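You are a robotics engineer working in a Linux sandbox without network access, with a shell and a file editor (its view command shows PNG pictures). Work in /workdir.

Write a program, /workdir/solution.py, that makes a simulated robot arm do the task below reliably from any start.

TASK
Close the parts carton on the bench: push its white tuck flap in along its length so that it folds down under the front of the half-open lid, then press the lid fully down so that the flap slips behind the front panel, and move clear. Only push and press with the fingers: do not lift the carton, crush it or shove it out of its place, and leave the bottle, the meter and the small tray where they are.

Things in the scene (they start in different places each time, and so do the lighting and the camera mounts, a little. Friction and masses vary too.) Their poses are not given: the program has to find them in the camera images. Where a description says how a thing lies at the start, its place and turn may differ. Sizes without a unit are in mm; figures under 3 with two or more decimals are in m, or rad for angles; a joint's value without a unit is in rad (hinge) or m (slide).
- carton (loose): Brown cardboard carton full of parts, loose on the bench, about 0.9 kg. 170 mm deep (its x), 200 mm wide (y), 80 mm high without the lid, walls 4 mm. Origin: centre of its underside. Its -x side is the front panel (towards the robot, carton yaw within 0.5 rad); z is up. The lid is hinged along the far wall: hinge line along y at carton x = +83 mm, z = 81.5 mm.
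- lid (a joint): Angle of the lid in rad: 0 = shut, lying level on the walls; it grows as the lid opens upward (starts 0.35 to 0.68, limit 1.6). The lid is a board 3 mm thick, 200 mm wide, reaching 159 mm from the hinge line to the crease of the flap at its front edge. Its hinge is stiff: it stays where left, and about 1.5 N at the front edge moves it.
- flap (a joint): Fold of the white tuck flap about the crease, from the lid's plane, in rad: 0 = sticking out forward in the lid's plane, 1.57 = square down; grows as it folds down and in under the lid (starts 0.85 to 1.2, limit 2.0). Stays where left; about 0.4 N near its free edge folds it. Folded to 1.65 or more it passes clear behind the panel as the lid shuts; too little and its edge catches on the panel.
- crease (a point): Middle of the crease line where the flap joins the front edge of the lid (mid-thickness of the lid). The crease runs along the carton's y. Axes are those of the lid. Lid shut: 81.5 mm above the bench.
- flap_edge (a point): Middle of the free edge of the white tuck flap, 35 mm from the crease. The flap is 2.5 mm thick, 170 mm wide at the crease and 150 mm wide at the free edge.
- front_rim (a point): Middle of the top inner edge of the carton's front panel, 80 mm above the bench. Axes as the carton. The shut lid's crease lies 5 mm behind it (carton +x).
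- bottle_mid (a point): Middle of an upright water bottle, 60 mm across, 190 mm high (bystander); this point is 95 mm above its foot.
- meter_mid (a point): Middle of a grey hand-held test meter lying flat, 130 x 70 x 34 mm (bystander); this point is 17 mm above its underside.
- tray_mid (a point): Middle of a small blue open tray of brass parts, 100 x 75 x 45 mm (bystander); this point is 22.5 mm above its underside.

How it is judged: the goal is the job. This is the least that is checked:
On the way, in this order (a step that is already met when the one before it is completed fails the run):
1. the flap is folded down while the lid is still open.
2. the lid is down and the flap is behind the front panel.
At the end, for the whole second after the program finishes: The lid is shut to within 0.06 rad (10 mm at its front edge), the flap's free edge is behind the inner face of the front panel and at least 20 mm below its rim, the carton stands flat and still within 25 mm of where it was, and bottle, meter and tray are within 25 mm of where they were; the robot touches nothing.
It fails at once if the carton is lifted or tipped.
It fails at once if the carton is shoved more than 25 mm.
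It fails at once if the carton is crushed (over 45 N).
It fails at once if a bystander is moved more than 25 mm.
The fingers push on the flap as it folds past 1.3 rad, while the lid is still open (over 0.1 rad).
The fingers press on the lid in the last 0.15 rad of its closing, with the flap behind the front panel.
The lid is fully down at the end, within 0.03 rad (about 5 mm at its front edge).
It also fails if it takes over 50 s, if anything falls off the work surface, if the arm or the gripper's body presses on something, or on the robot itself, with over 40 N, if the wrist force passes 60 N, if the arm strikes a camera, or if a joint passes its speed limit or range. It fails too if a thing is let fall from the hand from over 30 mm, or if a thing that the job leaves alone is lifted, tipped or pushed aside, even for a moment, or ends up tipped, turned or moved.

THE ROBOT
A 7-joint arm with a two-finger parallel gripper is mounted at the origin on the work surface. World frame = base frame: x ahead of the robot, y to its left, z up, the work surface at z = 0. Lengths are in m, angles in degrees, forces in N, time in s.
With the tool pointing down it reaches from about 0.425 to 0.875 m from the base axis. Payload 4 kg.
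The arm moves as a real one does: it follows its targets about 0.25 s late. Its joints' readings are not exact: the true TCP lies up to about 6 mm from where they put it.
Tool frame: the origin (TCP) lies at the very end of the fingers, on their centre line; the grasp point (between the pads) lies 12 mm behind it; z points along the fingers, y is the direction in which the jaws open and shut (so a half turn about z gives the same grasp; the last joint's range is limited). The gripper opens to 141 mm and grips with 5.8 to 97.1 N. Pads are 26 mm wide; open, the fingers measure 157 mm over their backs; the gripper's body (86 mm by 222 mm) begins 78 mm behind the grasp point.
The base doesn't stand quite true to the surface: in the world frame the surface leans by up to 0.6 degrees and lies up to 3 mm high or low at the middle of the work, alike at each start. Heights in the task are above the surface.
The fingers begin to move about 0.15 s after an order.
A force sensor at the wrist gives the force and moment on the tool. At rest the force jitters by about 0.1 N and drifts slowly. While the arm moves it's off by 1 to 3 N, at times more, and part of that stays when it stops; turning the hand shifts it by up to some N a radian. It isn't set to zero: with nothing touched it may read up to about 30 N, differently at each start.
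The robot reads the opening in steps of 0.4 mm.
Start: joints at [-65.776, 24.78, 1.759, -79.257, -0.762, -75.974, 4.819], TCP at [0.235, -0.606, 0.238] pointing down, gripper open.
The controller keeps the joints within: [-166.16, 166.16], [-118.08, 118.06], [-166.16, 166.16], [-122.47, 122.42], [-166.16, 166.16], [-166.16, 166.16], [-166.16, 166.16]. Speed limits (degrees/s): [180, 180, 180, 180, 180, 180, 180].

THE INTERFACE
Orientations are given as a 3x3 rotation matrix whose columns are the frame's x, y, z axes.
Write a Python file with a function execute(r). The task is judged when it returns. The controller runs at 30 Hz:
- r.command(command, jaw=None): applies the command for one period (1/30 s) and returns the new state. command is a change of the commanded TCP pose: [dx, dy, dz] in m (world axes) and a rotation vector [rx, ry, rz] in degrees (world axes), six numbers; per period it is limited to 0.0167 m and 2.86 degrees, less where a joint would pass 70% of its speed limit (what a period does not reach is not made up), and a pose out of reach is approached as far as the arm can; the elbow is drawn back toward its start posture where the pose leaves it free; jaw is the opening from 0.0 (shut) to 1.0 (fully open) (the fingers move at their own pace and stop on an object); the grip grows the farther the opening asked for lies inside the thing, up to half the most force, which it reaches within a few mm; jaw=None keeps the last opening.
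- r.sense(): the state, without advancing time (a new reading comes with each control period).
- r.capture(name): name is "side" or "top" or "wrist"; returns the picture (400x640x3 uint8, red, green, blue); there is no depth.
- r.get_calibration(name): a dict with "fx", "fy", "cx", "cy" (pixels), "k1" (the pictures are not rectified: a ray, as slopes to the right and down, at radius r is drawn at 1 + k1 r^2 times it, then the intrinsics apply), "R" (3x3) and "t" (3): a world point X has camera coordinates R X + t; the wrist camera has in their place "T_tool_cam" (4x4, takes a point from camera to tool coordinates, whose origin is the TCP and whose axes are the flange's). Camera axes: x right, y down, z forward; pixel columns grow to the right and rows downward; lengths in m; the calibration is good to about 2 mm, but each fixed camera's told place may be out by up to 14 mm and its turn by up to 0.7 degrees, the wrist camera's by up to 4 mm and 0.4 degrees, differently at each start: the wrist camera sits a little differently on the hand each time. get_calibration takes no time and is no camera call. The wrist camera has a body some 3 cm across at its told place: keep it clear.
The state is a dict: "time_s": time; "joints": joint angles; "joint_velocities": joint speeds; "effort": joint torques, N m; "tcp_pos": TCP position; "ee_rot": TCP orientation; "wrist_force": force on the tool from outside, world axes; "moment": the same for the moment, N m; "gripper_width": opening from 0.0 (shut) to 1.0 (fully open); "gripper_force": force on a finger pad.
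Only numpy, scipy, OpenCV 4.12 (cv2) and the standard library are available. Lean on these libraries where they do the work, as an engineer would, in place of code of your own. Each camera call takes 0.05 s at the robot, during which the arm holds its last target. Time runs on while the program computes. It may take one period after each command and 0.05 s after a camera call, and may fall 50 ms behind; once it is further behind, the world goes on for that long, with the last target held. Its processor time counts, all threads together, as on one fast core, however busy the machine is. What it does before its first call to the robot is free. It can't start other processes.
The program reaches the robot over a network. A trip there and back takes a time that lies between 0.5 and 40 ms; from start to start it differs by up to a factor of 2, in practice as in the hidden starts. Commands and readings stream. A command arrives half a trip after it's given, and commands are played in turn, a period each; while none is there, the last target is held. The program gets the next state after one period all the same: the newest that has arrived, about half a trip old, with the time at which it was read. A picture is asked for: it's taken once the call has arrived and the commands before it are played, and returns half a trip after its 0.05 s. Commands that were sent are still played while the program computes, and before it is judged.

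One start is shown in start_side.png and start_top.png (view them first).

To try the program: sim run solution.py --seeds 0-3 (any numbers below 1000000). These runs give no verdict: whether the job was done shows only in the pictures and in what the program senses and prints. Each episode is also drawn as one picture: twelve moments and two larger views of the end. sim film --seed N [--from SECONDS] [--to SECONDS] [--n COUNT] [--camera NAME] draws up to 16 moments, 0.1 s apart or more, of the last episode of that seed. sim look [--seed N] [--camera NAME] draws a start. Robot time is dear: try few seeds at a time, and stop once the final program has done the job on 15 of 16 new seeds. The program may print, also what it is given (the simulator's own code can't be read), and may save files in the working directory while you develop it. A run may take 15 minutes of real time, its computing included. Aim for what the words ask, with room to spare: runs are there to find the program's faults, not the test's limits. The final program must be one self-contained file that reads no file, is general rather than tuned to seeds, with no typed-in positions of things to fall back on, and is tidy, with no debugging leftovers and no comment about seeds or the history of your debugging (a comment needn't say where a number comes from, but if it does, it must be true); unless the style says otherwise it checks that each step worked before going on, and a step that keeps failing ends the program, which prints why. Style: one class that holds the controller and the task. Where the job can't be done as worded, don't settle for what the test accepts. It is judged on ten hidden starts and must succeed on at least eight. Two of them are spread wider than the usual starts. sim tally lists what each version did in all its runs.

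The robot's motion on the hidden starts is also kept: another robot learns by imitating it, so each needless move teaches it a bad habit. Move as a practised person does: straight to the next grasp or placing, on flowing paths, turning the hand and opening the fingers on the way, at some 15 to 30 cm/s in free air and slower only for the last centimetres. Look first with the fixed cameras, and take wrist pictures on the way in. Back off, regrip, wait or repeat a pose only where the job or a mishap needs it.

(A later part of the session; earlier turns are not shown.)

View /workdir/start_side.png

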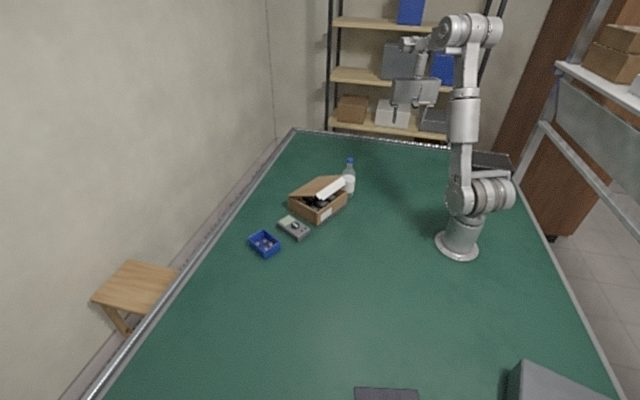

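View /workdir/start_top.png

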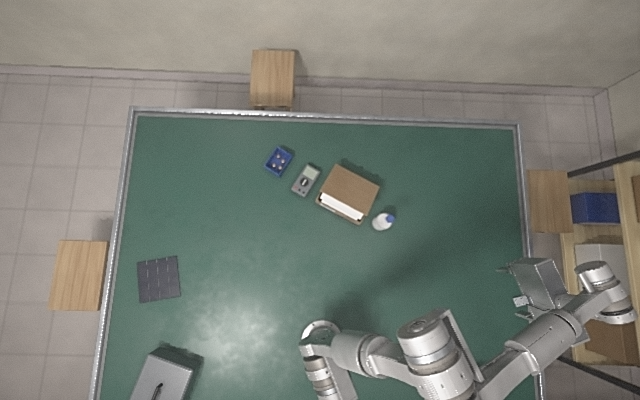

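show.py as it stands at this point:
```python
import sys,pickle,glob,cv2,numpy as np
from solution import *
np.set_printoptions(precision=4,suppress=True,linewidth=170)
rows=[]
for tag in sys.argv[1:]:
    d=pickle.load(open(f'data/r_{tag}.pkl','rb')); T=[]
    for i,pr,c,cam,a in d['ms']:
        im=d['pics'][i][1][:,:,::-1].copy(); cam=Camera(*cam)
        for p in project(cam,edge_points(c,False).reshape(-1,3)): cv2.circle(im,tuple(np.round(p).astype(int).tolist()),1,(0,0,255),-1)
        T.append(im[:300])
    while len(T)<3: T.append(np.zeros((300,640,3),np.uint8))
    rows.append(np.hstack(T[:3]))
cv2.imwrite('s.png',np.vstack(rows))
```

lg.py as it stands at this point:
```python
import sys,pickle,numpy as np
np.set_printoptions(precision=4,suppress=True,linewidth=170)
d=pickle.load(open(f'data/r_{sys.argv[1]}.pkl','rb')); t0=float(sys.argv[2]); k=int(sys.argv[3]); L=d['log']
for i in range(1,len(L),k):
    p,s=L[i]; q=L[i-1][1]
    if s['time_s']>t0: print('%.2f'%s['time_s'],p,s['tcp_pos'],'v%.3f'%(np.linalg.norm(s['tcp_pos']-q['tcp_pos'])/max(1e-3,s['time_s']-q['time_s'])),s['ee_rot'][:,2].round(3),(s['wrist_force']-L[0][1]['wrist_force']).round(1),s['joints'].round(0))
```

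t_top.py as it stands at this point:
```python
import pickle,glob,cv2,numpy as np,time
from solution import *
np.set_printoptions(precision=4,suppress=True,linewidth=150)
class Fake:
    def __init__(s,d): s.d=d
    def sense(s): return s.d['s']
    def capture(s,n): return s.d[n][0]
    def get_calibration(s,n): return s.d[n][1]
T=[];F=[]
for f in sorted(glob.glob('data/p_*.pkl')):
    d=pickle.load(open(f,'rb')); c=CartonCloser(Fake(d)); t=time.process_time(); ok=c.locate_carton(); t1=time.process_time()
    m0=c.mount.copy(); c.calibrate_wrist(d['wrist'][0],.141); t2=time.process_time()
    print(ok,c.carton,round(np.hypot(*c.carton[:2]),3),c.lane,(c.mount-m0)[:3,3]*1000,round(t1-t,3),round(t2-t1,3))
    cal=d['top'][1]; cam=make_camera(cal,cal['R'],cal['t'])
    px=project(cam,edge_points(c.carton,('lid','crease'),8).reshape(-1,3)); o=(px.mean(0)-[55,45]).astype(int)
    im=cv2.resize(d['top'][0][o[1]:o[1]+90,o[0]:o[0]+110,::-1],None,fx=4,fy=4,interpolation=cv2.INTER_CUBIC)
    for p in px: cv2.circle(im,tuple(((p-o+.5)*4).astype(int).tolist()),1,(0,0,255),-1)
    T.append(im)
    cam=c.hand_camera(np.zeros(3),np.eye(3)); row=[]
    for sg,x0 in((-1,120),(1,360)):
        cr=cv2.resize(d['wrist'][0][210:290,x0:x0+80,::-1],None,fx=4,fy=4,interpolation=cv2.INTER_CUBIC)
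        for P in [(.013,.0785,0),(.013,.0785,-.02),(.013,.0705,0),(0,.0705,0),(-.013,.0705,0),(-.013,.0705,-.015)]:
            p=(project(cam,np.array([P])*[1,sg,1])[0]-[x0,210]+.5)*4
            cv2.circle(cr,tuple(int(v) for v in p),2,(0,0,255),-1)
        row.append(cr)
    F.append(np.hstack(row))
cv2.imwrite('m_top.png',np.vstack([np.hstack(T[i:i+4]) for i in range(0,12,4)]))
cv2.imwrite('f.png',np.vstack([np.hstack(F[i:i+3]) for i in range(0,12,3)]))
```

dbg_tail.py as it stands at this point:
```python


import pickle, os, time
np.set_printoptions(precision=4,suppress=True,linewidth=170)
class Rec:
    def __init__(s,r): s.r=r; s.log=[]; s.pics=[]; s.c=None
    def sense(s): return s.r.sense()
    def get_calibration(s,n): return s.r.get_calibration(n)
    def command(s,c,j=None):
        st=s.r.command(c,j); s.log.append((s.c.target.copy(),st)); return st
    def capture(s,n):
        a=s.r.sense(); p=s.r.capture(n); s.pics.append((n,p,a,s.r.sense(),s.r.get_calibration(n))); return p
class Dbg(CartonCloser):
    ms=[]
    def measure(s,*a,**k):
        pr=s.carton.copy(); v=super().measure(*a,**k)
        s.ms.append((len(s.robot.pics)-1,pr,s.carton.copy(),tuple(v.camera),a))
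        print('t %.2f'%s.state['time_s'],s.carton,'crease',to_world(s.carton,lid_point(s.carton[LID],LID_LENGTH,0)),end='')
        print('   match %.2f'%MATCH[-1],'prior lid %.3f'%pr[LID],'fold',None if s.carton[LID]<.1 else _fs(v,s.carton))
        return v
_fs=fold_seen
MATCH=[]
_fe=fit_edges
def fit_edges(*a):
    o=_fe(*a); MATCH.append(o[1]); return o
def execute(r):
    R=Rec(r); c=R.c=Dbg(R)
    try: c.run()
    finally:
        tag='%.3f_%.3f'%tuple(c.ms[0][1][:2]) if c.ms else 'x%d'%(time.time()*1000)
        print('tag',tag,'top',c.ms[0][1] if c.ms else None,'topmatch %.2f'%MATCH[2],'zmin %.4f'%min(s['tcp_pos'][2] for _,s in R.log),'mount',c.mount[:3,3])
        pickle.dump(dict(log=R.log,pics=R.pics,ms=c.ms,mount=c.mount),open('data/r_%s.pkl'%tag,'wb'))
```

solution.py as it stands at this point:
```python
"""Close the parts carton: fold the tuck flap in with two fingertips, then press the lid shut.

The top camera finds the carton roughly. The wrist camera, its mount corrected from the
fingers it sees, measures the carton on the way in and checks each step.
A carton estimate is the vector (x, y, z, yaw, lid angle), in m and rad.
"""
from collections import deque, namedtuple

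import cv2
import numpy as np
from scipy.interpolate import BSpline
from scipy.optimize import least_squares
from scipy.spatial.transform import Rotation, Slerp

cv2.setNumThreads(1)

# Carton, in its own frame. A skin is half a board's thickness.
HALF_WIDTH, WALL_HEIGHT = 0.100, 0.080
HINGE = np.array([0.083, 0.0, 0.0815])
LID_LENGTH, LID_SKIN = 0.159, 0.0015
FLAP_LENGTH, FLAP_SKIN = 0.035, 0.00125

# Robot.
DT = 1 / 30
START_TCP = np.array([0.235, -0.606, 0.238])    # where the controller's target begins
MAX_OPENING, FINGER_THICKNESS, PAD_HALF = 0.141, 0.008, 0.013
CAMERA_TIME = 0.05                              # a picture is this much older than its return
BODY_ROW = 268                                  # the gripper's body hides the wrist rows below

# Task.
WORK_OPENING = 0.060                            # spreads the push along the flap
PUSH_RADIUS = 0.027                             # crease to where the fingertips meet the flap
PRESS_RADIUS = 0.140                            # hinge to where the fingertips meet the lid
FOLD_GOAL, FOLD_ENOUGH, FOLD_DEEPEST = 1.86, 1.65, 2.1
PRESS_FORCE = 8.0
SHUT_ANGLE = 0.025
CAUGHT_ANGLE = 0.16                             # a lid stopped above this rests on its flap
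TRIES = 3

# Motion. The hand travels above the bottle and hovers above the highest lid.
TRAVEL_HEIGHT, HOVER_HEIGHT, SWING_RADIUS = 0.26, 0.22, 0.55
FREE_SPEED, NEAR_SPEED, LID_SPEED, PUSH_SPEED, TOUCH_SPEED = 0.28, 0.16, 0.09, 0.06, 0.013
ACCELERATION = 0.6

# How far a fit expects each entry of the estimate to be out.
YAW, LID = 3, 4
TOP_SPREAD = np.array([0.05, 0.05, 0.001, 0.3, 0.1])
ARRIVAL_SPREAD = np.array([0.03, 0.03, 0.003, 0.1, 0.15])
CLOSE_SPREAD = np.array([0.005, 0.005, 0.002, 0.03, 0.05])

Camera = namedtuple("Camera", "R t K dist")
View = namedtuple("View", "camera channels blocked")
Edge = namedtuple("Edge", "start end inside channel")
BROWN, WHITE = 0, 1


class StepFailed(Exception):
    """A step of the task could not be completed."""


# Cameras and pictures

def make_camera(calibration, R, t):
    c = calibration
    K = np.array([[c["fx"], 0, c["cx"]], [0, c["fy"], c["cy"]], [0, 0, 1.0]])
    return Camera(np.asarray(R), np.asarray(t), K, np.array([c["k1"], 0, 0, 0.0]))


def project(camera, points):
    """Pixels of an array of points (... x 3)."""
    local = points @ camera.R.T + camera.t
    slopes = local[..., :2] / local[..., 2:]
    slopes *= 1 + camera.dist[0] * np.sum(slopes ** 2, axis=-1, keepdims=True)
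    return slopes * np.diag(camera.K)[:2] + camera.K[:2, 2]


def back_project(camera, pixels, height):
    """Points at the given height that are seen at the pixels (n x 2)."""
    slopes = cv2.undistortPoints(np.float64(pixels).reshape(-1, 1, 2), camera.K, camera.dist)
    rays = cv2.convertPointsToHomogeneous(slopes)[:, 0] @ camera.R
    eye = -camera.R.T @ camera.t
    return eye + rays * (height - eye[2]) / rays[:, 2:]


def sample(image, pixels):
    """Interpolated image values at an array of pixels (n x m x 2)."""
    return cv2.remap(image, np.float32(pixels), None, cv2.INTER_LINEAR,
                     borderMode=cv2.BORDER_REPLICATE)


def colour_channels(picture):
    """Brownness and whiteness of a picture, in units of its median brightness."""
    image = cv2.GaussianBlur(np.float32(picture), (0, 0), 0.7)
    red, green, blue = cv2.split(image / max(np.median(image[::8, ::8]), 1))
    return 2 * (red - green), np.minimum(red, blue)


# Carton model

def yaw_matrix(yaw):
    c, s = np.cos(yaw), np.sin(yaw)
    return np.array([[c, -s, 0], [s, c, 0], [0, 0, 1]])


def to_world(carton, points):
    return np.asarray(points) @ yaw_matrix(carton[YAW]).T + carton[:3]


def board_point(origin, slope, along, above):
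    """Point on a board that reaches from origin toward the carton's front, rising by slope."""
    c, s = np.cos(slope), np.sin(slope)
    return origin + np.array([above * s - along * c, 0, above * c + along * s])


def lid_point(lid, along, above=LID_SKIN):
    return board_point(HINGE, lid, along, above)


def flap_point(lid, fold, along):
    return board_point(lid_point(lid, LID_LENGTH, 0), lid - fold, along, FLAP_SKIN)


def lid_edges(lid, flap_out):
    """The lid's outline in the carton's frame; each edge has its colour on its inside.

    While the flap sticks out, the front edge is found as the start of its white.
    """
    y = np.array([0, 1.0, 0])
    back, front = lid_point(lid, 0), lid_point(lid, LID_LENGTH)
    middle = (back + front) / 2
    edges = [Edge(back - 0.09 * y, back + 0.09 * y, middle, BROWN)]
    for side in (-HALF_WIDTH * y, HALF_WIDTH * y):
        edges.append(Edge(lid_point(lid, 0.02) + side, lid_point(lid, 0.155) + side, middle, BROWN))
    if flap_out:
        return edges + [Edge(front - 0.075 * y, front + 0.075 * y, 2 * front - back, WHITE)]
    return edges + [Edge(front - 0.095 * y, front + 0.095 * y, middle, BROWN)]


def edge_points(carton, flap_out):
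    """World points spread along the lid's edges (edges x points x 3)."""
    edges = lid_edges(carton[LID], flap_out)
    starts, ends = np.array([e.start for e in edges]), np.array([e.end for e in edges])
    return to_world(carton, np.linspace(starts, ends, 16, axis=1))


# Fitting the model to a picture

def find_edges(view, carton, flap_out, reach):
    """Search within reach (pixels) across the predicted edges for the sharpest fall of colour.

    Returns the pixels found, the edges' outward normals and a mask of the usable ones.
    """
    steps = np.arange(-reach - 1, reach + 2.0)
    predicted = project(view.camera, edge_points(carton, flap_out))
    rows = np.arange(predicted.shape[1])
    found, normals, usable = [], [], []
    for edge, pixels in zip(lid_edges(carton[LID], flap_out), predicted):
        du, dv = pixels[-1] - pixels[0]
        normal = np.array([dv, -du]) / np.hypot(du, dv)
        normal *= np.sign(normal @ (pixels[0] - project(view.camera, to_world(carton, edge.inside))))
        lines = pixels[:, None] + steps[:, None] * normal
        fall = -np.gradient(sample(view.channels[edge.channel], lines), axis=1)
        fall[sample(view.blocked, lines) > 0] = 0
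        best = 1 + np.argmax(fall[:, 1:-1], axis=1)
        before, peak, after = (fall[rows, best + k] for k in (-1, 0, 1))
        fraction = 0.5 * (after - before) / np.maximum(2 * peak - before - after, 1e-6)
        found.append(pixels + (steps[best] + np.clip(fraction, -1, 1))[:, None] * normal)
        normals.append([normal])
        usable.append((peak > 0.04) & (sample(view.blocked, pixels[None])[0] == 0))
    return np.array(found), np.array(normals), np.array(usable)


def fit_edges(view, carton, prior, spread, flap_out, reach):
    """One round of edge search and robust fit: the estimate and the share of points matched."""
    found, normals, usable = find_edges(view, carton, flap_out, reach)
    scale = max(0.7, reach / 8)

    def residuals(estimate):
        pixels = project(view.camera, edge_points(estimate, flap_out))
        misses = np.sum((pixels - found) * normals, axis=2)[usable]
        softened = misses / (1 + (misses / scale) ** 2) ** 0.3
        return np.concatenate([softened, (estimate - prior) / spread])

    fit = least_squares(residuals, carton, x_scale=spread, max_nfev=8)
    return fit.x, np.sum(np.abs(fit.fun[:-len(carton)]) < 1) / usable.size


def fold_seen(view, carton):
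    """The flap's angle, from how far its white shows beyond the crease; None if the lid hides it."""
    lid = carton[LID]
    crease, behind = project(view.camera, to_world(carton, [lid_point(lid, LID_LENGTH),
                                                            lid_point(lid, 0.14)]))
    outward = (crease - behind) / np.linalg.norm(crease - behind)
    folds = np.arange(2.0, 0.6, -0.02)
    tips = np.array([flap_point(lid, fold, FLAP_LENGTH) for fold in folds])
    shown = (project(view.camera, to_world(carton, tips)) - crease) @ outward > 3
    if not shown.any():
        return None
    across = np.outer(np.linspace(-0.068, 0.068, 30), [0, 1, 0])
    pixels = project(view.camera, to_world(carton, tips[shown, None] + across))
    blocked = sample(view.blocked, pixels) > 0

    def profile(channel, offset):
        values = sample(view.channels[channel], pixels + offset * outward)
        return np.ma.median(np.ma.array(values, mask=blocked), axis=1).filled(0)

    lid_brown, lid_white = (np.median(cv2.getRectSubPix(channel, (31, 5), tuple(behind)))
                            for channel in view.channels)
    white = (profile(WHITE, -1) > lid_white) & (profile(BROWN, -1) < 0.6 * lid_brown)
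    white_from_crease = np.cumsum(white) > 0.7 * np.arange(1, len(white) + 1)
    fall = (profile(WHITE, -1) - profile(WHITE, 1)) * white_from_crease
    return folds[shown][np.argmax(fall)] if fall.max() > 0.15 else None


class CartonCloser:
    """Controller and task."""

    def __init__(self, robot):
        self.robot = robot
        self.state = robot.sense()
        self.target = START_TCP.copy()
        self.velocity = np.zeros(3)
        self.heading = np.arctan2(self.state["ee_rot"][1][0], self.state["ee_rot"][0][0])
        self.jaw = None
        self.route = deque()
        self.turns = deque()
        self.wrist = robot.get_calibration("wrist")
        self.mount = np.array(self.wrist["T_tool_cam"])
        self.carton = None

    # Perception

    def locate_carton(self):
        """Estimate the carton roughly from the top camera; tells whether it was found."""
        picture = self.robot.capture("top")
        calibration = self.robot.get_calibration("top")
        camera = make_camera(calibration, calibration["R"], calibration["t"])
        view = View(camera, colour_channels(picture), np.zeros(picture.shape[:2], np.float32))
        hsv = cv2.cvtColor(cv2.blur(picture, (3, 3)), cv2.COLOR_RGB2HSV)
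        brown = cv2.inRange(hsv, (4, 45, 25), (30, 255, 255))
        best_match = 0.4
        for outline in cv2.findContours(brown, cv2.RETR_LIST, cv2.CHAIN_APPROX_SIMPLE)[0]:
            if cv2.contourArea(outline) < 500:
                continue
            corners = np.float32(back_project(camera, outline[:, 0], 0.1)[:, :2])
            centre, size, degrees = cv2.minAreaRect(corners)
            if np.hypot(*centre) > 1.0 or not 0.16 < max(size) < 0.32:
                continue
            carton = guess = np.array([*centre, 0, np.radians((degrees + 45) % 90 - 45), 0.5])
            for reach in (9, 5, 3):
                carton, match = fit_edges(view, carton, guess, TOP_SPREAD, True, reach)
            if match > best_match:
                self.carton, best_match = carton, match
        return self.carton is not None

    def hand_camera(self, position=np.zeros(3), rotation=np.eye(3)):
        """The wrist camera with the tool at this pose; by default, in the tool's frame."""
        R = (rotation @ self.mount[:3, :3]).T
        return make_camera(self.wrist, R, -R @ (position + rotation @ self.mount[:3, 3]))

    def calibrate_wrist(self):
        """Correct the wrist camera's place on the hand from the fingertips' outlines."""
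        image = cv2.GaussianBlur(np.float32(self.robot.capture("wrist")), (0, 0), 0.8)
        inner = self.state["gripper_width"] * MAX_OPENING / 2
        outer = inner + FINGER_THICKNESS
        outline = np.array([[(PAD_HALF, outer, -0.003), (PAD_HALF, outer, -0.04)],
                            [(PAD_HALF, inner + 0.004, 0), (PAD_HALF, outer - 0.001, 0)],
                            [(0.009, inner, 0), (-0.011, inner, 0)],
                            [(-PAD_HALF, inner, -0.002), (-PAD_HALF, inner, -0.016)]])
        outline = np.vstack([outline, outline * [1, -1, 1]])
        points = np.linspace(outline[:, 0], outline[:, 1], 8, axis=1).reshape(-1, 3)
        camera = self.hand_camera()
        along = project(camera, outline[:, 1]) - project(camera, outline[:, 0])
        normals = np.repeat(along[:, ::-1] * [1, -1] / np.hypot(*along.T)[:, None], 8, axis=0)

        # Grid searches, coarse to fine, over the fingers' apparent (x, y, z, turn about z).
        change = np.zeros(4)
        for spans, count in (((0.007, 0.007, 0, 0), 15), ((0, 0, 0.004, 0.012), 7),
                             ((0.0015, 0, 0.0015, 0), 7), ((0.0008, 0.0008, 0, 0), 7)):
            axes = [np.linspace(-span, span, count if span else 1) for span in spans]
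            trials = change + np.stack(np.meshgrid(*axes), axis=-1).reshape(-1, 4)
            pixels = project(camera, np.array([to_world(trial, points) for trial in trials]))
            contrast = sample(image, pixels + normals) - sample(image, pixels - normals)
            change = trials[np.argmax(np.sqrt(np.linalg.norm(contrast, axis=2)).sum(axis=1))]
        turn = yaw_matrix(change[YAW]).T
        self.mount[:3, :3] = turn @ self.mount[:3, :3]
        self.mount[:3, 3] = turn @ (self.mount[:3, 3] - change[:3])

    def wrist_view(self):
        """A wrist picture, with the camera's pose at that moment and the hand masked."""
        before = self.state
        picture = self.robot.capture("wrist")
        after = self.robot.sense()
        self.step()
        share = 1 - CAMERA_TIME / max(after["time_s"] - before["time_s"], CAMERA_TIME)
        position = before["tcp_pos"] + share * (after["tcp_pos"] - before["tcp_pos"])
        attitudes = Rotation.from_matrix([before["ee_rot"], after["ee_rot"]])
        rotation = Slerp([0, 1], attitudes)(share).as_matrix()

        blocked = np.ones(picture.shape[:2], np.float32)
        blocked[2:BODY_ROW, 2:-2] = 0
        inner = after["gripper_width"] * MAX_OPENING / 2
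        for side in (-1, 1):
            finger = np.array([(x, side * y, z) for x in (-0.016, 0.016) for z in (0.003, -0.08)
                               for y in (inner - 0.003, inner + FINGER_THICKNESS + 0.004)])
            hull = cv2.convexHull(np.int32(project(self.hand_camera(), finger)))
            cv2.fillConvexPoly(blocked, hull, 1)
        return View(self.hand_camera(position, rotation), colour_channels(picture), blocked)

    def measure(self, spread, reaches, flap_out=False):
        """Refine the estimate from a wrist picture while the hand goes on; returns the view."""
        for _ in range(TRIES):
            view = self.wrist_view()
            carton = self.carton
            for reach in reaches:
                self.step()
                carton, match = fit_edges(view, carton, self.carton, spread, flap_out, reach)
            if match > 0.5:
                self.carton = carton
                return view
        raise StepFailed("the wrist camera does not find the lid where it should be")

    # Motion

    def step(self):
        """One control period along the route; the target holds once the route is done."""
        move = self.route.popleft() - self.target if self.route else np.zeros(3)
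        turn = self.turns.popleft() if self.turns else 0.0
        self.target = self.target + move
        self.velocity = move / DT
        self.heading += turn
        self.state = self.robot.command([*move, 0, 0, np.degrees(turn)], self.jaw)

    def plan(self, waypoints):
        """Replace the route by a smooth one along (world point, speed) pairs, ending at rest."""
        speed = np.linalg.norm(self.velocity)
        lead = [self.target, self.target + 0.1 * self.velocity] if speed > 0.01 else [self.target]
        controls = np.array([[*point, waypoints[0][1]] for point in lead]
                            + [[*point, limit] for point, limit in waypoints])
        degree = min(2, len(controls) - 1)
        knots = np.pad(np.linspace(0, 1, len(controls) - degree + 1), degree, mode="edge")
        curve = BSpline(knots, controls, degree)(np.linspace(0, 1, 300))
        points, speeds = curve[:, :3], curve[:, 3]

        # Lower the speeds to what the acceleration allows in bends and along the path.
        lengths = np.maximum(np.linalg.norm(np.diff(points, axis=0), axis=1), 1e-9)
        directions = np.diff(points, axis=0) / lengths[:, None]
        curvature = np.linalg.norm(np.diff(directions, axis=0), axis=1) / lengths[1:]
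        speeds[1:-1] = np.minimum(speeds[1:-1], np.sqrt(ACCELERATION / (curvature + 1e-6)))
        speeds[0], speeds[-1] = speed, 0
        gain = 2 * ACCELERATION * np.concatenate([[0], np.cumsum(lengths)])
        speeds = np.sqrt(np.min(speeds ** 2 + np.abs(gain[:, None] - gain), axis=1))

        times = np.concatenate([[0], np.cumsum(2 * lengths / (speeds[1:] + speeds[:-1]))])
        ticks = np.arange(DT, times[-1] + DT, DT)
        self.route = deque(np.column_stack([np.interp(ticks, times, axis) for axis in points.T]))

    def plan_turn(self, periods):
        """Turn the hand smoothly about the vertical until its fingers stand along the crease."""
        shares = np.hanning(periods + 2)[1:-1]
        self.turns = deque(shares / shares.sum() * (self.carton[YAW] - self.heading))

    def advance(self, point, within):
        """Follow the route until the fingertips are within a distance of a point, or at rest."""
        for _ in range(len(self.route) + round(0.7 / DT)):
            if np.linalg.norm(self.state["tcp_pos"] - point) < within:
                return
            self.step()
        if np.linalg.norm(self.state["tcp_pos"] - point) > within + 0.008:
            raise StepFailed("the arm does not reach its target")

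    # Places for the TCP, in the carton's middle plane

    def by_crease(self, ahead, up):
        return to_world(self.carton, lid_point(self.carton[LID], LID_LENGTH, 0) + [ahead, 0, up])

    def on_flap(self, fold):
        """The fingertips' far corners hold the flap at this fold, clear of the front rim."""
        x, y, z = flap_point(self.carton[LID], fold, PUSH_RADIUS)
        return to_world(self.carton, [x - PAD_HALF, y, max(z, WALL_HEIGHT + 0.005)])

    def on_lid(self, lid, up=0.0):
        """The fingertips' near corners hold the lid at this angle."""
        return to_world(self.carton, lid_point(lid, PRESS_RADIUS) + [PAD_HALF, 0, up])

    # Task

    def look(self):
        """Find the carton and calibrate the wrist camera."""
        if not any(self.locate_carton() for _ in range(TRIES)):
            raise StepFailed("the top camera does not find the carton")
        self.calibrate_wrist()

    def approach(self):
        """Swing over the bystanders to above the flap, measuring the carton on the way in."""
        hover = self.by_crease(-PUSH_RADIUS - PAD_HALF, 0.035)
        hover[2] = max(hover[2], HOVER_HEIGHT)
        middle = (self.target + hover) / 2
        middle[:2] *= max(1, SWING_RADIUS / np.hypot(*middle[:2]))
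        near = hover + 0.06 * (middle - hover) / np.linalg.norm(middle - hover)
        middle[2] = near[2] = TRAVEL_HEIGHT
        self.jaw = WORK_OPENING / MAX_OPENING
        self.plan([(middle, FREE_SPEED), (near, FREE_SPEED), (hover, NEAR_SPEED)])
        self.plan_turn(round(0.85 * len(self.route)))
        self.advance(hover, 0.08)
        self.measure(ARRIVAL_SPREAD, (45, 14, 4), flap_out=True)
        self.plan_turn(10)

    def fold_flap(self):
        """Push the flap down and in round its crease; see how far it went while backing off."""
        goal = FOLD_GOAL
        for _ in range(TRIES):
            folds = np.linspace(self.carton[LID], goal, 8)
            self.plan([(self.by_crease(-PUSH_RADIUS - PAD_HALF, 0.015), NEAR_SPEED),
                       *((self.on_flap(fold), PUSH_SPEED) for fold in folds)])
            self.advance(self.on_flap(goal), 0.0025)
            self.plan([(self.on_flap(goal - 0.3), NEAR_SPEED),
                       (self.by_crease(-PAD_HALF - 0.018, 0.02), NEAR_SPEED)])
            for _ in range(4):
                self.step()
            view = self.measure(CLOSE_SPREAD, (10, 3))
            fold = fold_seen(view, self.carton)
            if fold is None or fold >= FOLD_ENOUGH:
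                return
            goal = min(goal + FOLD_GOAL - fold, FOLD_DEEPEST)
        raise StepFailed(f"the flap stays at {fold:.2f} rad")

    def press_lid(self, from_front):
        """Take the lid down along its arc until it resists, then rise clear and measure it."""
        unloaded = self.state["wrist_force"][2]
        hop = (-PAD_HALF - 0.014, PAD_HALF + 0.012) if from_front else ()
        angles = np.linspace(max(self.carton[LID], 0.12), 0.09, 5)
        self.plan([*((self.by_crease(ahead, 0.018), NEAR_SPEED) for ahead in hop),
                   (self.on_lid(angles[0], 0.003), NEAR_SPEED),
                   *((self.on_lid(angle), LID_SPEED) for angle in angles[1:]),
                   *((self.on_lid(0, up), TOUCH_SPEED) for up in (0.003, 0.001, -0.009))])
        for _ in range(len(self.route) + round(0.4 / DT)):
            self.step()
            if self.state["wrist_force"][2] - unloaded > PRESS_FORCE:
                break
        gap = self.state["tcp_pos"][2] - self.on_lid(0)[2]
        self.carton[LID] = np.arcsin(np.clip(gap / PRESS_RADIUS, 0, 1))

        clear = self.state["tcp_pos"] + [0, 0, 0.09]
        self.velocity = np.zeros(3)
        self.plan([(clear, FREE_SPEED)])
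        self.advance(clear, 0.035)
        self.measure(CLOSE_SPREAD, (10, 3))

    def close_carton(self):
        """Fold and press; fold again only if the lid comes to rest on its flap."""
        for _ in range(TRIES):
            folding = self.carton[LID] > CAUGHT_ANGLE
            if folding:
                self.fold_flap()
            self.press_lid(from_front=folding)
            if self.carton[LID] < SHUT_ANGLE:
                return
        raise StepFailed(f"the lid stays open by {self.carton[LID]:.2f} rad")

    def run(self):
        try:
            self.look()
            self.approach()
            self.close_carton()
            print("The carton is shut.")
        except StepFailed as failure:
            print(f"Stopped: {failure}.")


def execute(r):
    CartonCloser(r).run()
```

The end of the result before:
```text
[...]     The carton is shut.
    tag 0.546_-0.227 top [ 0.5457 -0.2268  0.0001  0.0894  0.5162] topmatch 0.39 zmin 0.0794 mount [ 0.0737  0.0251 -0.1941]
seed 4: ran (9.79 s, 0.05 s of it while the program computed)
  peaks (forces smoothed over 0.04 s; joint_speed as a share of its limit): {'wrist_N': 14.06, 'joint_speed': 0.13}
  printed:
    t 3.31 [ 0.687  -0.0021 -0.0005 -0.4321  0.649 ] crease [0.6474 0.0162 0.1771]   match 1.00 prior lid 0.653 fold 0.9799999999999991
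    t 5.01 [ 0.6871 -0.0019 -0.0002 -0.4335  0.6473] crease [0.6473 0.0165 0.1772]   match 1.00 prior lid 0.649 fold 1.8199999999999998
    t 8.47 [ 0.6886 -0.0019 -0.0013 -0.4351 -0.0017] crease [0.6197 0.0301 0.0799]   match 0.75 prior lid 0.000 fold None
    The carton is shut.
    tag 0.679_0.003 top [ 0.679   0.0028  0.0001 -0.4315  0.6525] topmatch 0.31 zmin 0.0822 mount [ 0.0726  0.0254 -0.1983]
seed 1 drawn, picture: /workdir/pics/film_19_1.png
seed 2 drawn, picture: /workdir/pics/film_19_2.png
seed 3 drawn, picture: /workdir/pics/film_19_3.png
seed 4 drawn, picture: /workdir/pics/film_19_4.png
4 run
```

```bash
cd /workdir; python3 show.py 0.570_0.213 0.614_0.005 0.546_-0.227 0.679_0.003
cat > t_top2.py <<'E'
import solution
exec(open('t_top.py').read().split('T=[]')[0])
fe=solution.fit_edges
def f2(*a):
    o=fe(*a)
    if a[-1]==3: print('   ',o[0],round(o[1],2))
    return o
solution.fit_edges=f2
for f in sorted(glob.glob('data/p_*.pkl')):
    d=pickle.load(open(f,'rb')); c=CartonCloser(Fake(d)); print(f); c.locate_carton()
E
python3 t_top2.py;  python3 lg.py 0.614_0.005 2.4 3 | cut -c1-112
```

View /workdir/s.png

```text
data/p_1799212712414.pkl
    [ 0.0467 -1.0051 -0.     -0.018   0.6202] 0.36
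    [ 0.2953  0.885  -0.0001  0.4734  0.5121] 0.55
    [ 0.5674 -0.0613  0.0002 -0.496   0.5117] 1.0
data/p_1799212727052.pkl
    [ 0.2866  0.8964 -0.0001  0.0428  0.1134] 0.48
    [ 0.5456 -0.2269  0.0001  0.0894  0.5176] 0.78
data/p_1799212727066.pkl
    [ 0.2946  0.9214 -0.0001  0.0165  0.221 ] 0.48
    [ 0.6141  0.0053  0.0002 -0.4141  0.5414] 1.0
data/p_1799212727102.pkl
    [ 0.0449 -0.9615  0.     -0.0057  0.4435] 0.31
    [ 0.2687  0.9268 -0.0002  0.0198  0.1465] 0.44
    [0.5698 0.2129 0.0002 0.4505 0.4551] 1.0
data/p_1799212727199.pkl
    [ 0.0429 -0.974  -0.     -0.1563  0.7083] 0.31
    [ 0.679   0.0028  0.0001 -0.4292  0.653 ] 1.0
data/p_1799212729801.pkl
    [ 0.0475 -0.9922 -0.     -0.1844  0.5962] 0.14
    [ 0.2886  0.9024 -0.0001  0.0172  0.2473] 0.42
    [ 0.6194  0.2241  0.0002 -0.2331  0.4858] 0.8
data/p_1799212729808.pkl
    [0.2793 0.8613 0.     0.0185 0.3343] 0.39
    [ 0.5433 -0.149   0.0003 -0.1163  0.389 ] 1.0
data/p_1799212729813.pkl
    [ 0.0727 -0.9793  0.     -0.2119  0.4164] 0.25
    [ 0.2561  0.8702 -0.0001  0.4874  0.5127] 0.52
    [ 0.5652  0.1977  0.0002 -0.2797  0.5649] 0.89
data/p_1799212729826.pkl
    [ 0.2522  0.8817 -0.      0.4453  0.5079] 0.52
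    [0.5259 0.1764 0.0002 0.2803 0.5068] 1.0
data/p_1799212732053.pkl
    [ 0.0688 -0.9807 -0.     -0.1733  0.5847] 0.2
    [ 0.2986  0.9105 -0.0001  0.0323  0.2322] 0.48
    [ 0.6653 -0.0648  0.0002  0.2767  0.552 ] 0.77
data/p_1799212732084.pkl
    [ 0.0425 -1.0341 -0.     -0.0928  0.7682] 0.36
    [ 0.2628  0.9021 -0.0001  0.0139  0.2379] 0.42
    [ 0.4931  0.011   0.0002 -0.4694  0.4907] 1.0
data/p_1799212732085.pkl
    [ 0.6084 -0.1857  0.0002 -0.3616  0.5882] 1.0
2.50 [ 0.5002 -0.0798  0.2557] [ 0.4858 -0.1471  0.2611] v0.279 [ 0.003 -0.    -1.   ] [ 0.2 -0.2  0. ] [ -24.  
2.60 [ 0.5061 -0.0544  0.2525] [ 0.4922 -0.1202  0.2601] v0.276 [ 0.003 -0.    -1.   ] [0.4 0.  0.4] [ -22.    7
2.70 [ 0.5117 -0.0304  0.2481] [ 0.4982 -0.0938  0.2585] v0.270 [ 0.003 -0.    -1.   ] [-0.  -0.3 -0.4] [ -19.  
2.80 [ 0.5169 -0.008   0.2425] [ 0.5039 -0.0681  0.2574] v0.260 [ 0.006 -0.001 -1.   ] [-0.5  0.  -0.5] [ -17.  
2.90 [0.5216 0.0121 0.2357] [ 0.5095 -0.0434  0.2544] v0.251 [ 0.008 -0.001 -1.   ] [-0.5  0.9 -0.1] [ -14.    7
3.08 [0.5253 0.0278 0.2288] [ 0.5185 -0.0024  0.245 ] v0.229 [ 0.008 -0.    -1.   ] [ 0.8  0.9 -0.2] [ -10.    8
3.18 [0.5276 0.0377 0.2233] [0.5216 0.0132 0.2401] v0.136 [ 0.008  0.    -1.   ] [0.3 0.4 0.5] [  -9.    9.   18
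3.28 [0.5274 0.0423 0.2174] [0.5241 0.0238 0.2346] v0.124 [ 0.006 -0.    -1.   ] [ 0.4 -0.2 -0.3] [  -7.    9.  
3.38 [0.5235 0.0434 0.206 ] [0.5261 0.0335 0.2285] v0.104 [ 0.004  0.001 -1.   ] [0.3 0.6 0.5] [  -6.   10.   18
3.48 [0.517  0.0413 0.1916] [0.5264 0.0387 0.2213] v0.090 [ 0.003  0.    -1.   ] [0.4 0.5 0.6] [  -5.   10.   17
3.58 [0.5127 0.0397 0.1789] [0.524  0.0408 0.2113] v0.114 [ 0.001  0.    -1.   ] [0.7 0.4 0.6] [  -4.   10.   16
3.68 [0.5123 0.0396 0.1698] [0.5199 0.0403 0.1993] v0.132 [ 0.    -0.001 -1.   ] [-0.1 -0.8  0.4] [  -4.   11.  
3.78 [0.5125 0.0394 0.1635] [0.5161 0.0393 0.1875] v0.119 [-0.001 -0.002 -1.   ] [-0.5  0.4  0.2] [  -3.   11.  
3.88 [0.5139 0.0389 0.1577] [0.5138 0.0389 0.1775] v0.094 [-0.001 -0.002 -1.   ] [-0.2  0.3  0.2] [  -2.   11.  
3.98 [0.5163 0.0378 0.1523] [0.5132 0.0389 0.1695] v0.075 [-0.001 -0.001 -1.   ] [ 0.4  0.4 -0.2] [  -2.   12.  
4.08 [0.5198 0.0362 0.1477] [0.5139 0.0386 0.1628] v0.065 [-0.001 -0.001 -1.   ] [ 0.3 -0.4 -0.1] [  -1.   12.  
4.18 [0.5241 0.0343 0.144 ] [0.5157 0.0379 0.1569] v0.061 [-0. -0. -1.] [-0.7  0.2  0.5] [  -1.   13.   12. -107
4.28 [0.5285 0.0324 0.1416] [0.5181 0.0368 0.1513] v0.066 [-0. -0. -1.] [0.5 0.4 0.7] [  -0.   14.   11. -107.  
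4.38 [0.5292 0.0321 0.1413] [0.5196 0.0348 0.146 ] v0.053 [-0.004 -0.001 -1.   ] [-0.4  0.  -0. ] [   0.   14.  
4.48 [0.5292 0.0321 0.1413] [0.5231 0.0333 0.1433] v0.042 [-0.004 -0.001 -1.   ] [-0.2  0.4  0.1] [   0.   15.  
4.58 [0.5292 0.0321 0.1413] [0.5251 0.0324 0.1422] v0.017 [-0.005 -0.001 -1.   ] [-0.1  0.3  0.1] [   1.   15.  
4.68 [0.5292 0.0321 0.1413] [0.5266 0.032  0.1418] v0.017 [-0.004 -0.001 -1.   ] [-0.2 -0.2  0.2] [   1.   15.  
4.78 [0.5282 0.0325 0.1421] [0.5277 0.0319 0.1418] v0.009 [-0.002 -0.001 -1.   ] [-0.1  0.  -0. ] [   1.   15.  
4.96 [0.5252 0.0338 0.1482] [0.5283 0.0323 0.1422] v0.005 [-0.001 -0.    -1.   ] [ 0.1 -0.2  0. ] [   2.   16.  
5.06 [0.5227 0.0349 0.1605] [0.5283 0.0331 0.1425] v0.009 [ 0.     0.001 -1.   ] [ 0.2  0.  -0.5] [   2.   16.  
5.16 [0.5219 0.0346 0.173 ] [0.5269 0.0338 0.1463] v0.066 [-0.     0.001 -1.   ] [-0.1 -0.3 -0.7] [   3.   15.  
5.26 [0.5236 0.033  0.1797] [0.5248 0.0344 0.1553] v0.105 [-0.001  0.    -1.   ] [0.3 0.3 0.1] [   3.   15.    7
5.36 [0.5311 0.0291 0.1838] [0.5241 0.0343 0.1658] v0.101 [ 0.001  0.    -1.   ] [-0.1  0.4  0.1] [   3.   14.  
5.46 [0.5447 0.0229 0.1854] [0.5244 0.0331 0.1741] v0.077 [-0.001 -0.    -1.   ] [-0.3  0.2  0.2] [   3.   14.  
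5.56 [0.5592 0.0165 0.1845] [0.5293 0.0305 0.1815] v0.115 [ 0.001 -0.    -1.   ] [-1.7  0.8  1.4] [   3.   14.  
5.66 [0.5695 0.012  0.1803] [0.5398 0.0266 0.1854] v0.122 [ 0.003  0.    -1.   ] [-0.4  0.2  0.2] [   3.   14.  
5.76 [0.5736 0.0102 0.1735] [0.5516 0.0212 0.1852] v0.130 [ 0.003  0.001 -1.   ] [ 0.6 -0.6  0.8] [  3.  16.   6
5.86 [0.5744 0.0098 0.1619] [0.563  0.0164 0.1821] v0.120 [ 0.006  0.002 -1.   ] [ 0.8 -0.9  1.3] [  2.  17.   5
5.96 [0.5709 0.0113 0.15  ] [0.568  0.0117 0.1761] v0.096 [ 0.001  0.001 -1.   ] [-0.   0.2  0.3] [  2.  18.   5
6.06 [0.5672 0.013  0.1407] [0.5721 0.0077 0.1682] v0.095 [ 0.002  0.001 -1.   ] [-0.  -1.3  1.3] [  2.  19.   5
6.16 [0.564  0.0144 0.1324] [0.5727 0.008  0.1587] v0.109 [ 0.004  0.    -1.   ] [ 0.6 -0.7  1.7] [  2.  19.   4
6.26 [0.5613 0.0156 0.1238] [0.5685 0.0105 0.1488] v0.112 [-0.002 -0.001 -1.   ] [-0.6 -1.   1.5] [  3.  20.   4
6.36 [0.5591 0.0166 0.1152] [0.5657 0.0127 0.1393] v0.099 [-0.001 -0.001 -1.   ] [-0.7 -0.   1.3] [   3.   20.  
6.46 [0.5574 0.0173 0.1064] [0.5629 0.0144 0.1302] v0.096 [-0.001 -0.001 -1.   ] [-0.6 -0.3  1.7] [   4.   20.  
6.56 [0.5562 0.0178 0.0977] [0.5606 0.0158 0.1213] v0.093 [-0.001 -0.001 -1.   ] [-0.1 -0.7  1.2] [   4.   21.  
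6.66 [0.5556 0.0181 0.0912] [0.5587 0.0168 0.1124] v0.091 [-0.001 -0.    -1.   ] [-1.1 -0.8  1. ] [   4.   21.  
6.76 [0.5554 0.0182 0.0879] [0.5572 0.0176 0.1039] v0.083 [-0.001 -0.    -1.   ] [-0.2 -0.3  1. ] [   5.   21.  
6.86 [0.5554 0.0182 0.0862] [0.5562 0.018  0.0969] v0.062 [-0.001 -0.    -1.   ] [-0.4 -0.2  1.2] [   5.   22.  
6.96 [0.5553 0.0182 0.0849] [0.5558 0.0182 0.0921] v0.041 [-0.  0. -1.] [-0.5 -0.1  1.1] [   5.   22.    2. -104
7.06 [0.5553 0.0182 0.0836] [0.5555 0.0183 0.0891] v0.027 [-0.  0. -1.] [-0.5 -0.2  1.2] [   5.   22.    2. -104
7.16 [0.5553 0.0182 0.0823] [0.5555 0.0184 0.087 ] v0.019 [ 0.  0. -1.] [-0.6 -0.3  1.3] [   5.   22.    2. -105
7.26 [0.5553 0.0182 0.081 ] [0.5554 0.0184 0.0853] v0.016 [ 0. -0. -1.] [-0.8 -0.4  1.3] [   5.   23.    2. -105
7.36 [0.5553 0.0182 0.0797] [0.5554 0.0185 0.0838] v0.014 [ 0.  0. -1.] [-0.8 -0.   1.3] [   6.   23.    2. -105
7.46 [0.5553 0.0182 0.0784] [0.5553 0.0184 0.0824] v0.014 [ 0. -0. -1.] [-0.6 -0.1  1.3] [   6.   23.    1. -105
7.56 [0.5553 0.0182 0.0771] [0.5554 0.0185 0.0819] v0.004 [ 0. -0. -1.] [-3.  -0.5 10.2] [   6.   23.    1. -105
7.66 [0.5553 0.0182 0.0801] [0.5555 0.0185 0.0816] v0.003 [ 0.001 -0.001 -1.   ] [-4.8 -0.5 16.6] [   6.   23.  
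7.76 [0.5554 0.0182 0.0891] [0.5555 0.0185 0.0815] v0.001 [ 0.001 -0.001 -1.   ] [-4.9 -0.7 17.8] [   6.   23.  
7.86 [0.5554 0.0183 0.1041] [0.5554 0.0185 0.0816] v0.002 [ 0.001 -0.001 -1.   ] [-3.  -0.8 14.3] [   6.   23.  
7.96 [0.5554 0.0183 0.1251] [0.5549 0.0186 0.0835] v0.038 [-0.001  0.    -1.   ] [ 0.2  0.  -1.5] [   6.   23.  
8.06 [0.5554 0.0184 0.1458] [0.5525 0.0182 0.0947] v0.145 [-0.008 -0.001 -1.   ] [-0.4  0.1 -0.3] [   6.   22.  
8.16 [0.5554 0.0184 0.1605] [0.5533 0.0183 0.1121] v0.181 [-0.007 -0.001 -1.   ] [ 0.2 -0.4  0.2] [   6.   21.  
8.26 [0.5554 0.0185 0.1692] [0.5554 0.0189 0.1301] v0.178 [-0.002 -0.    -1.   ] [0.3 0.1 0. ] [   7.   20.    0
8.44 [0.5554 0.0185 0.1719] [0.5556 0.0208 0.1559] v0.128 [-0.001  0.    -1.   ] [ 0.7 -0.   0.5] [   7.   19.
```

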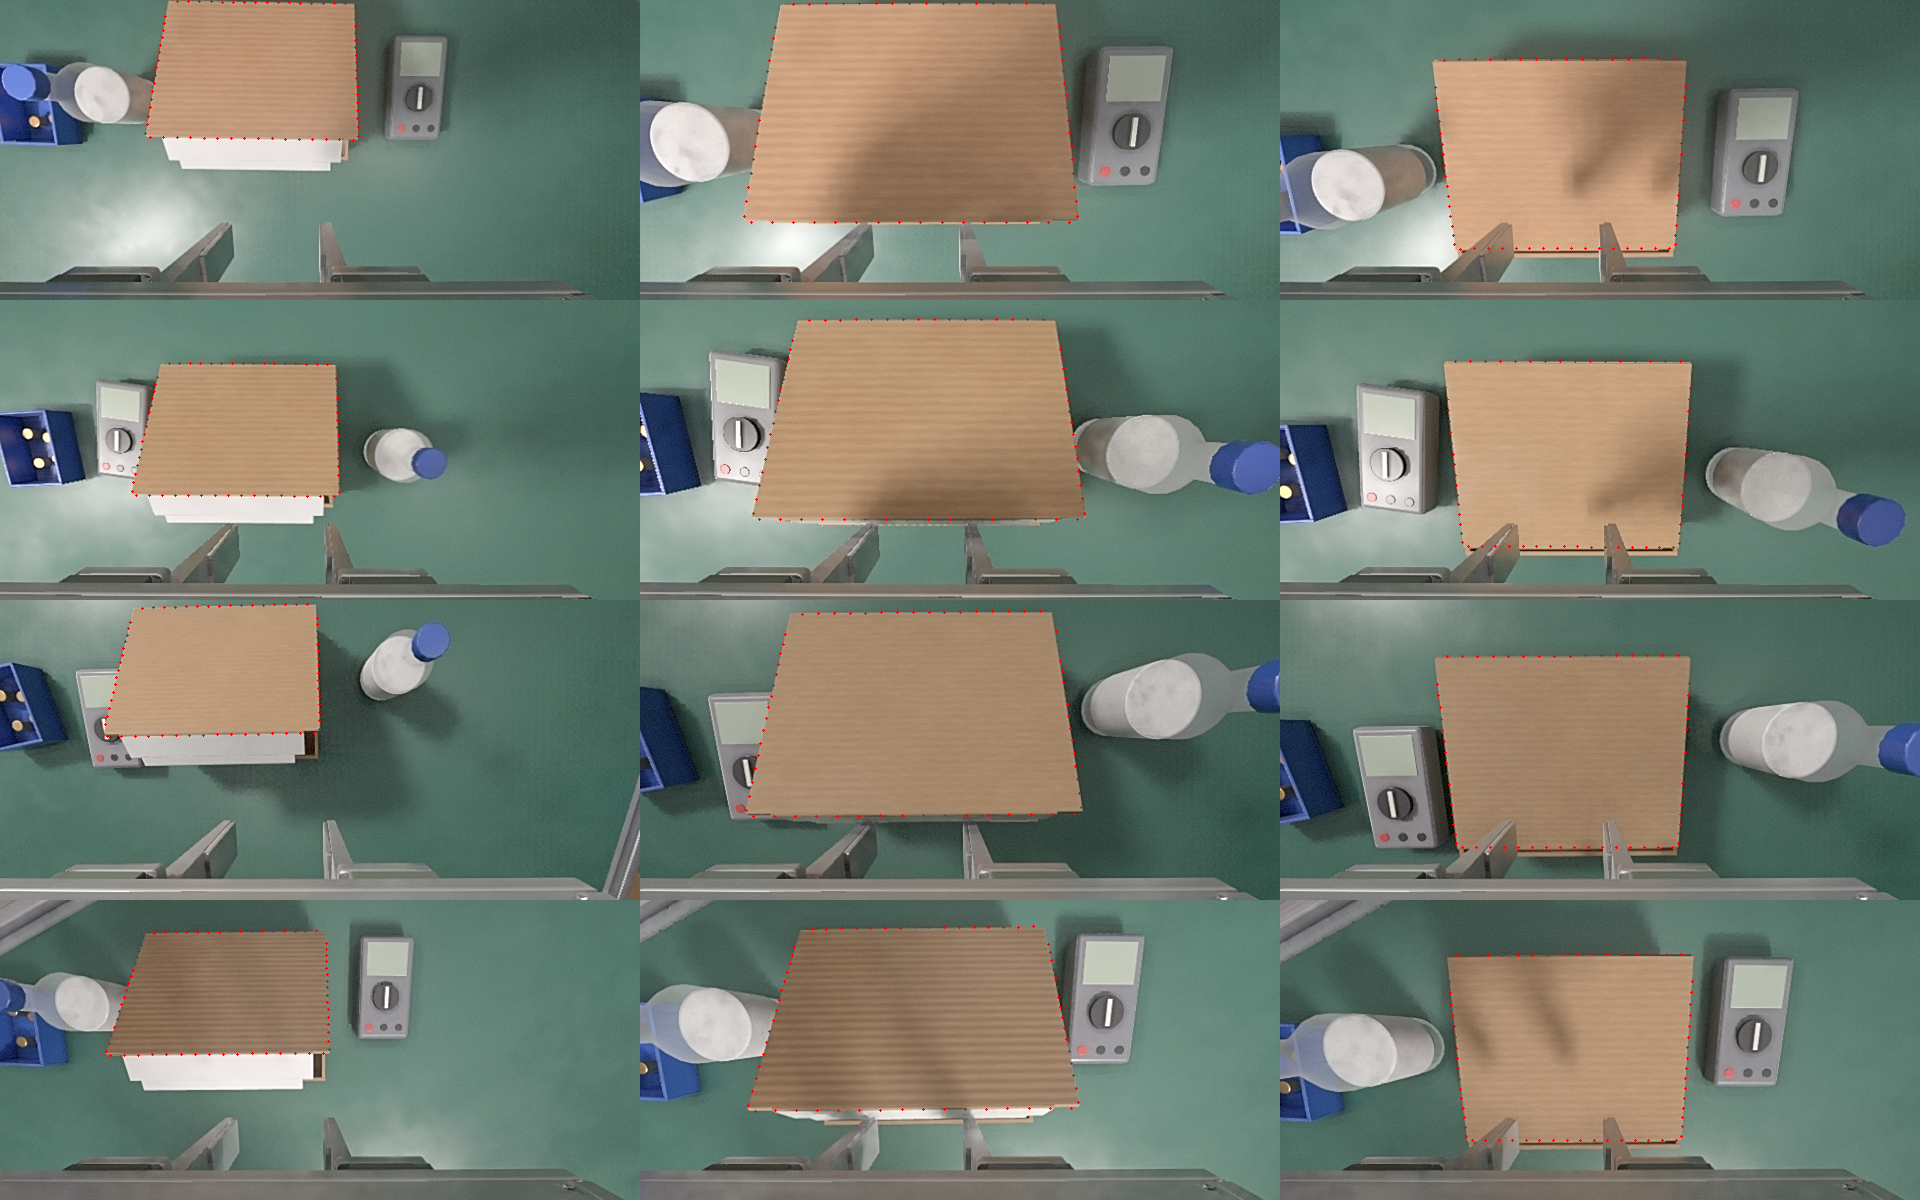

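```bash
cd /workdir; python3 - <<'E'
s=open('solution.py').read()
def rep(a,b):
    global s
    assert s.count(a)==1,a
    s=s.replace(a,b)
rep('''            if np.hypot(*centre) > 1.0 or not 0.16 < max(size) < 0.32:
''','''            in_front = centre[0] > 0.6 * abs(centre[1]) and np.hypot(*centre) < 1.0
            if not (in_front and 0.16 < max(size) < 0.32):
''')
rep('''        self.advance(hover, 0.08)
''','''        self.advance(hover, 0.08)
        while self.route and not self.lid_in_view():
            self.step()
''')
rep('''    def wrist_view(self):
''','''    def lid_in_view(self):
        """Whether the wrist camera should see the lid all the way back to its hinge."""
        camera = self.hand_camera(self.state["tcp_pos"], self.state["ee_rot"])
        return project(camera, edge_points(self.carton, True))[..., 1].min() > 20

    def wrist_view(self):
''')
rep('''            folds = np.linspace(self.carton[LID], goal, 8)
''','''            goal = min(goal, self.carton[LID] + STEEPEST_FLAP)
            folds = np.linspace(self.carton[LID], goal, 8)
''')
rep("goal = min(goal + FOLD_GOAL - fold, FOLD_DEEPEST)","goal += min(FOLD_GOAL - fold, 0.15)")
rep("FOLD_GOAL, FOLD_ENOUGH, FOLD_DEEPEST = 1.86, 1.65, 2.1\n","FOLD_GOAL, FOLD_ENOUGH = 1.87, 1.65\nSTEEPEST_FLAP = 1.55                            # any steeper and the fingers meet the lid's edge\n")
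rep('''            print(f"Stopped: {failure}.")
''','''            print(f"Stopped: {failure}.")
        while self.route:
            self.step()
''')
open('solution.py','w').write(s)
s=open('dbg_tail.py').read().replace("'topmatch %.2f'%MATCH[2],","'topmatch %.2f'%MATCH[2],'rmin %.3f'%min(np.hypot(*s['tcp_pos'][:2]) for _,s in R.log),'j1max %.0f'%max(abs(s['joints'][2]) for _,s in R.log),")
open('dbg_tail.py','w').write(s)
E
# fault A: first push too shallow (vision should catch it); fault B: shallow and unchecked (flap lands on the rim)
(cat solution.py dbg_tail.py; cat <<'E'
_of=Dbg.on_flap; _ff=Dbg.fold_flap; N=[0]
def of(s,f): return _of(s,min(f,1.5) if len(s.ms)<2 else f)
Dbg.on_flap=of
E
) > fa.py
(cat fa.py; echo "
def fold_seen(v,c): return None if len(Dbg.ms)<3 else _fs(v,c)") > fb.py
sim run fa.py --seeds 5; sim run fb.py --seeds 6
```

```text
seed 5: ran (12.65 s)
  peaks (forces smoothed over 0.04 s; joint_speed as a share of its limit): {'wrist_N': 16.99, 'joint_speed': 0.15}
  printed:
    t 3.89 [ 0.6153  0.2195  0.0025 -0.2311  0.498 ] crease [0.5601 0.2325 0.1599]   match 1.00 prior lid 0.488 fold 1.1399999999999992
    t 5.76 [ 0.6143  0.2203  0.0016 -0.2296  0.5065] crease [0.5598 0.2331 0.1602]   match 0.75 prior lid 0.498 fold 1.3999999999999995
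    t 7.53 [ 0.615   0.2203  0.0025 -0.2317  0.4955] crease [0.5596 0.2334 0.1596]   match 0.81 prior lid 0.506 fold 0.7599999999999989
    t 7.83 [ 0.615   0.2203  0.0026 -0.2315  0.4952] crease [0.5597 0.2334 0.1596]   match 0.81 prior lid 0.495 fold None
    t 11.33 [ 0.6165  0.2205  0.0013 -0.2322 -0.0016] crease [0.5426 0.238  0.0825]   match 0.84 prior lid 0.000 fold None
    The carton is shut.
    tag 0.619_0.224 top [ 0.6192  0.2242  0.0002 -0.2325  0.4875] topmatch 0.80 rmin 0.509 j1max 21 zmin 0.0831 mount [ 0.0701  0.0243 -0.1978]
seed 5 drawn, picture: /workdir/pics/film_20_5.png
1 run
seed 6: stopped at 6.35 s: the force at the wrist passed 60 N (6.35 s)
  peaks (forces smoothed over 0.04 s; joint_speed as a share of its limit): {'wrist_N': 61.32, 'joint_speed': 0.16}
  printed:
    t 2.75 [ 0.5399 -0.1471 -0.0008 -0.1324  0.4068] crease [ 0.4774 -0.1387  0.1436]   match 1.00 prior lid 0.388 fold 1.1599999999999993
    t 4.72 [ 0.5394 -0.147  -0.0023 -0.1281  0.4195] crease [ 0.4777 -0.139   0.144 ]   match 0.73 prior lid 0.407 fold 1.4399999999999995
    tag 0.543_-0.149 top [ 0.5434 -0.149   0.0003 -0.1167  0.3882] topmatch 1.00 rmin 0.458 j1max 15 zmin 0.1060 mount [ 0.0743  0.0233 -0.1933]
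seed 6 drawn, picture: /workdir/pics/film_21_6.png
1 run
```

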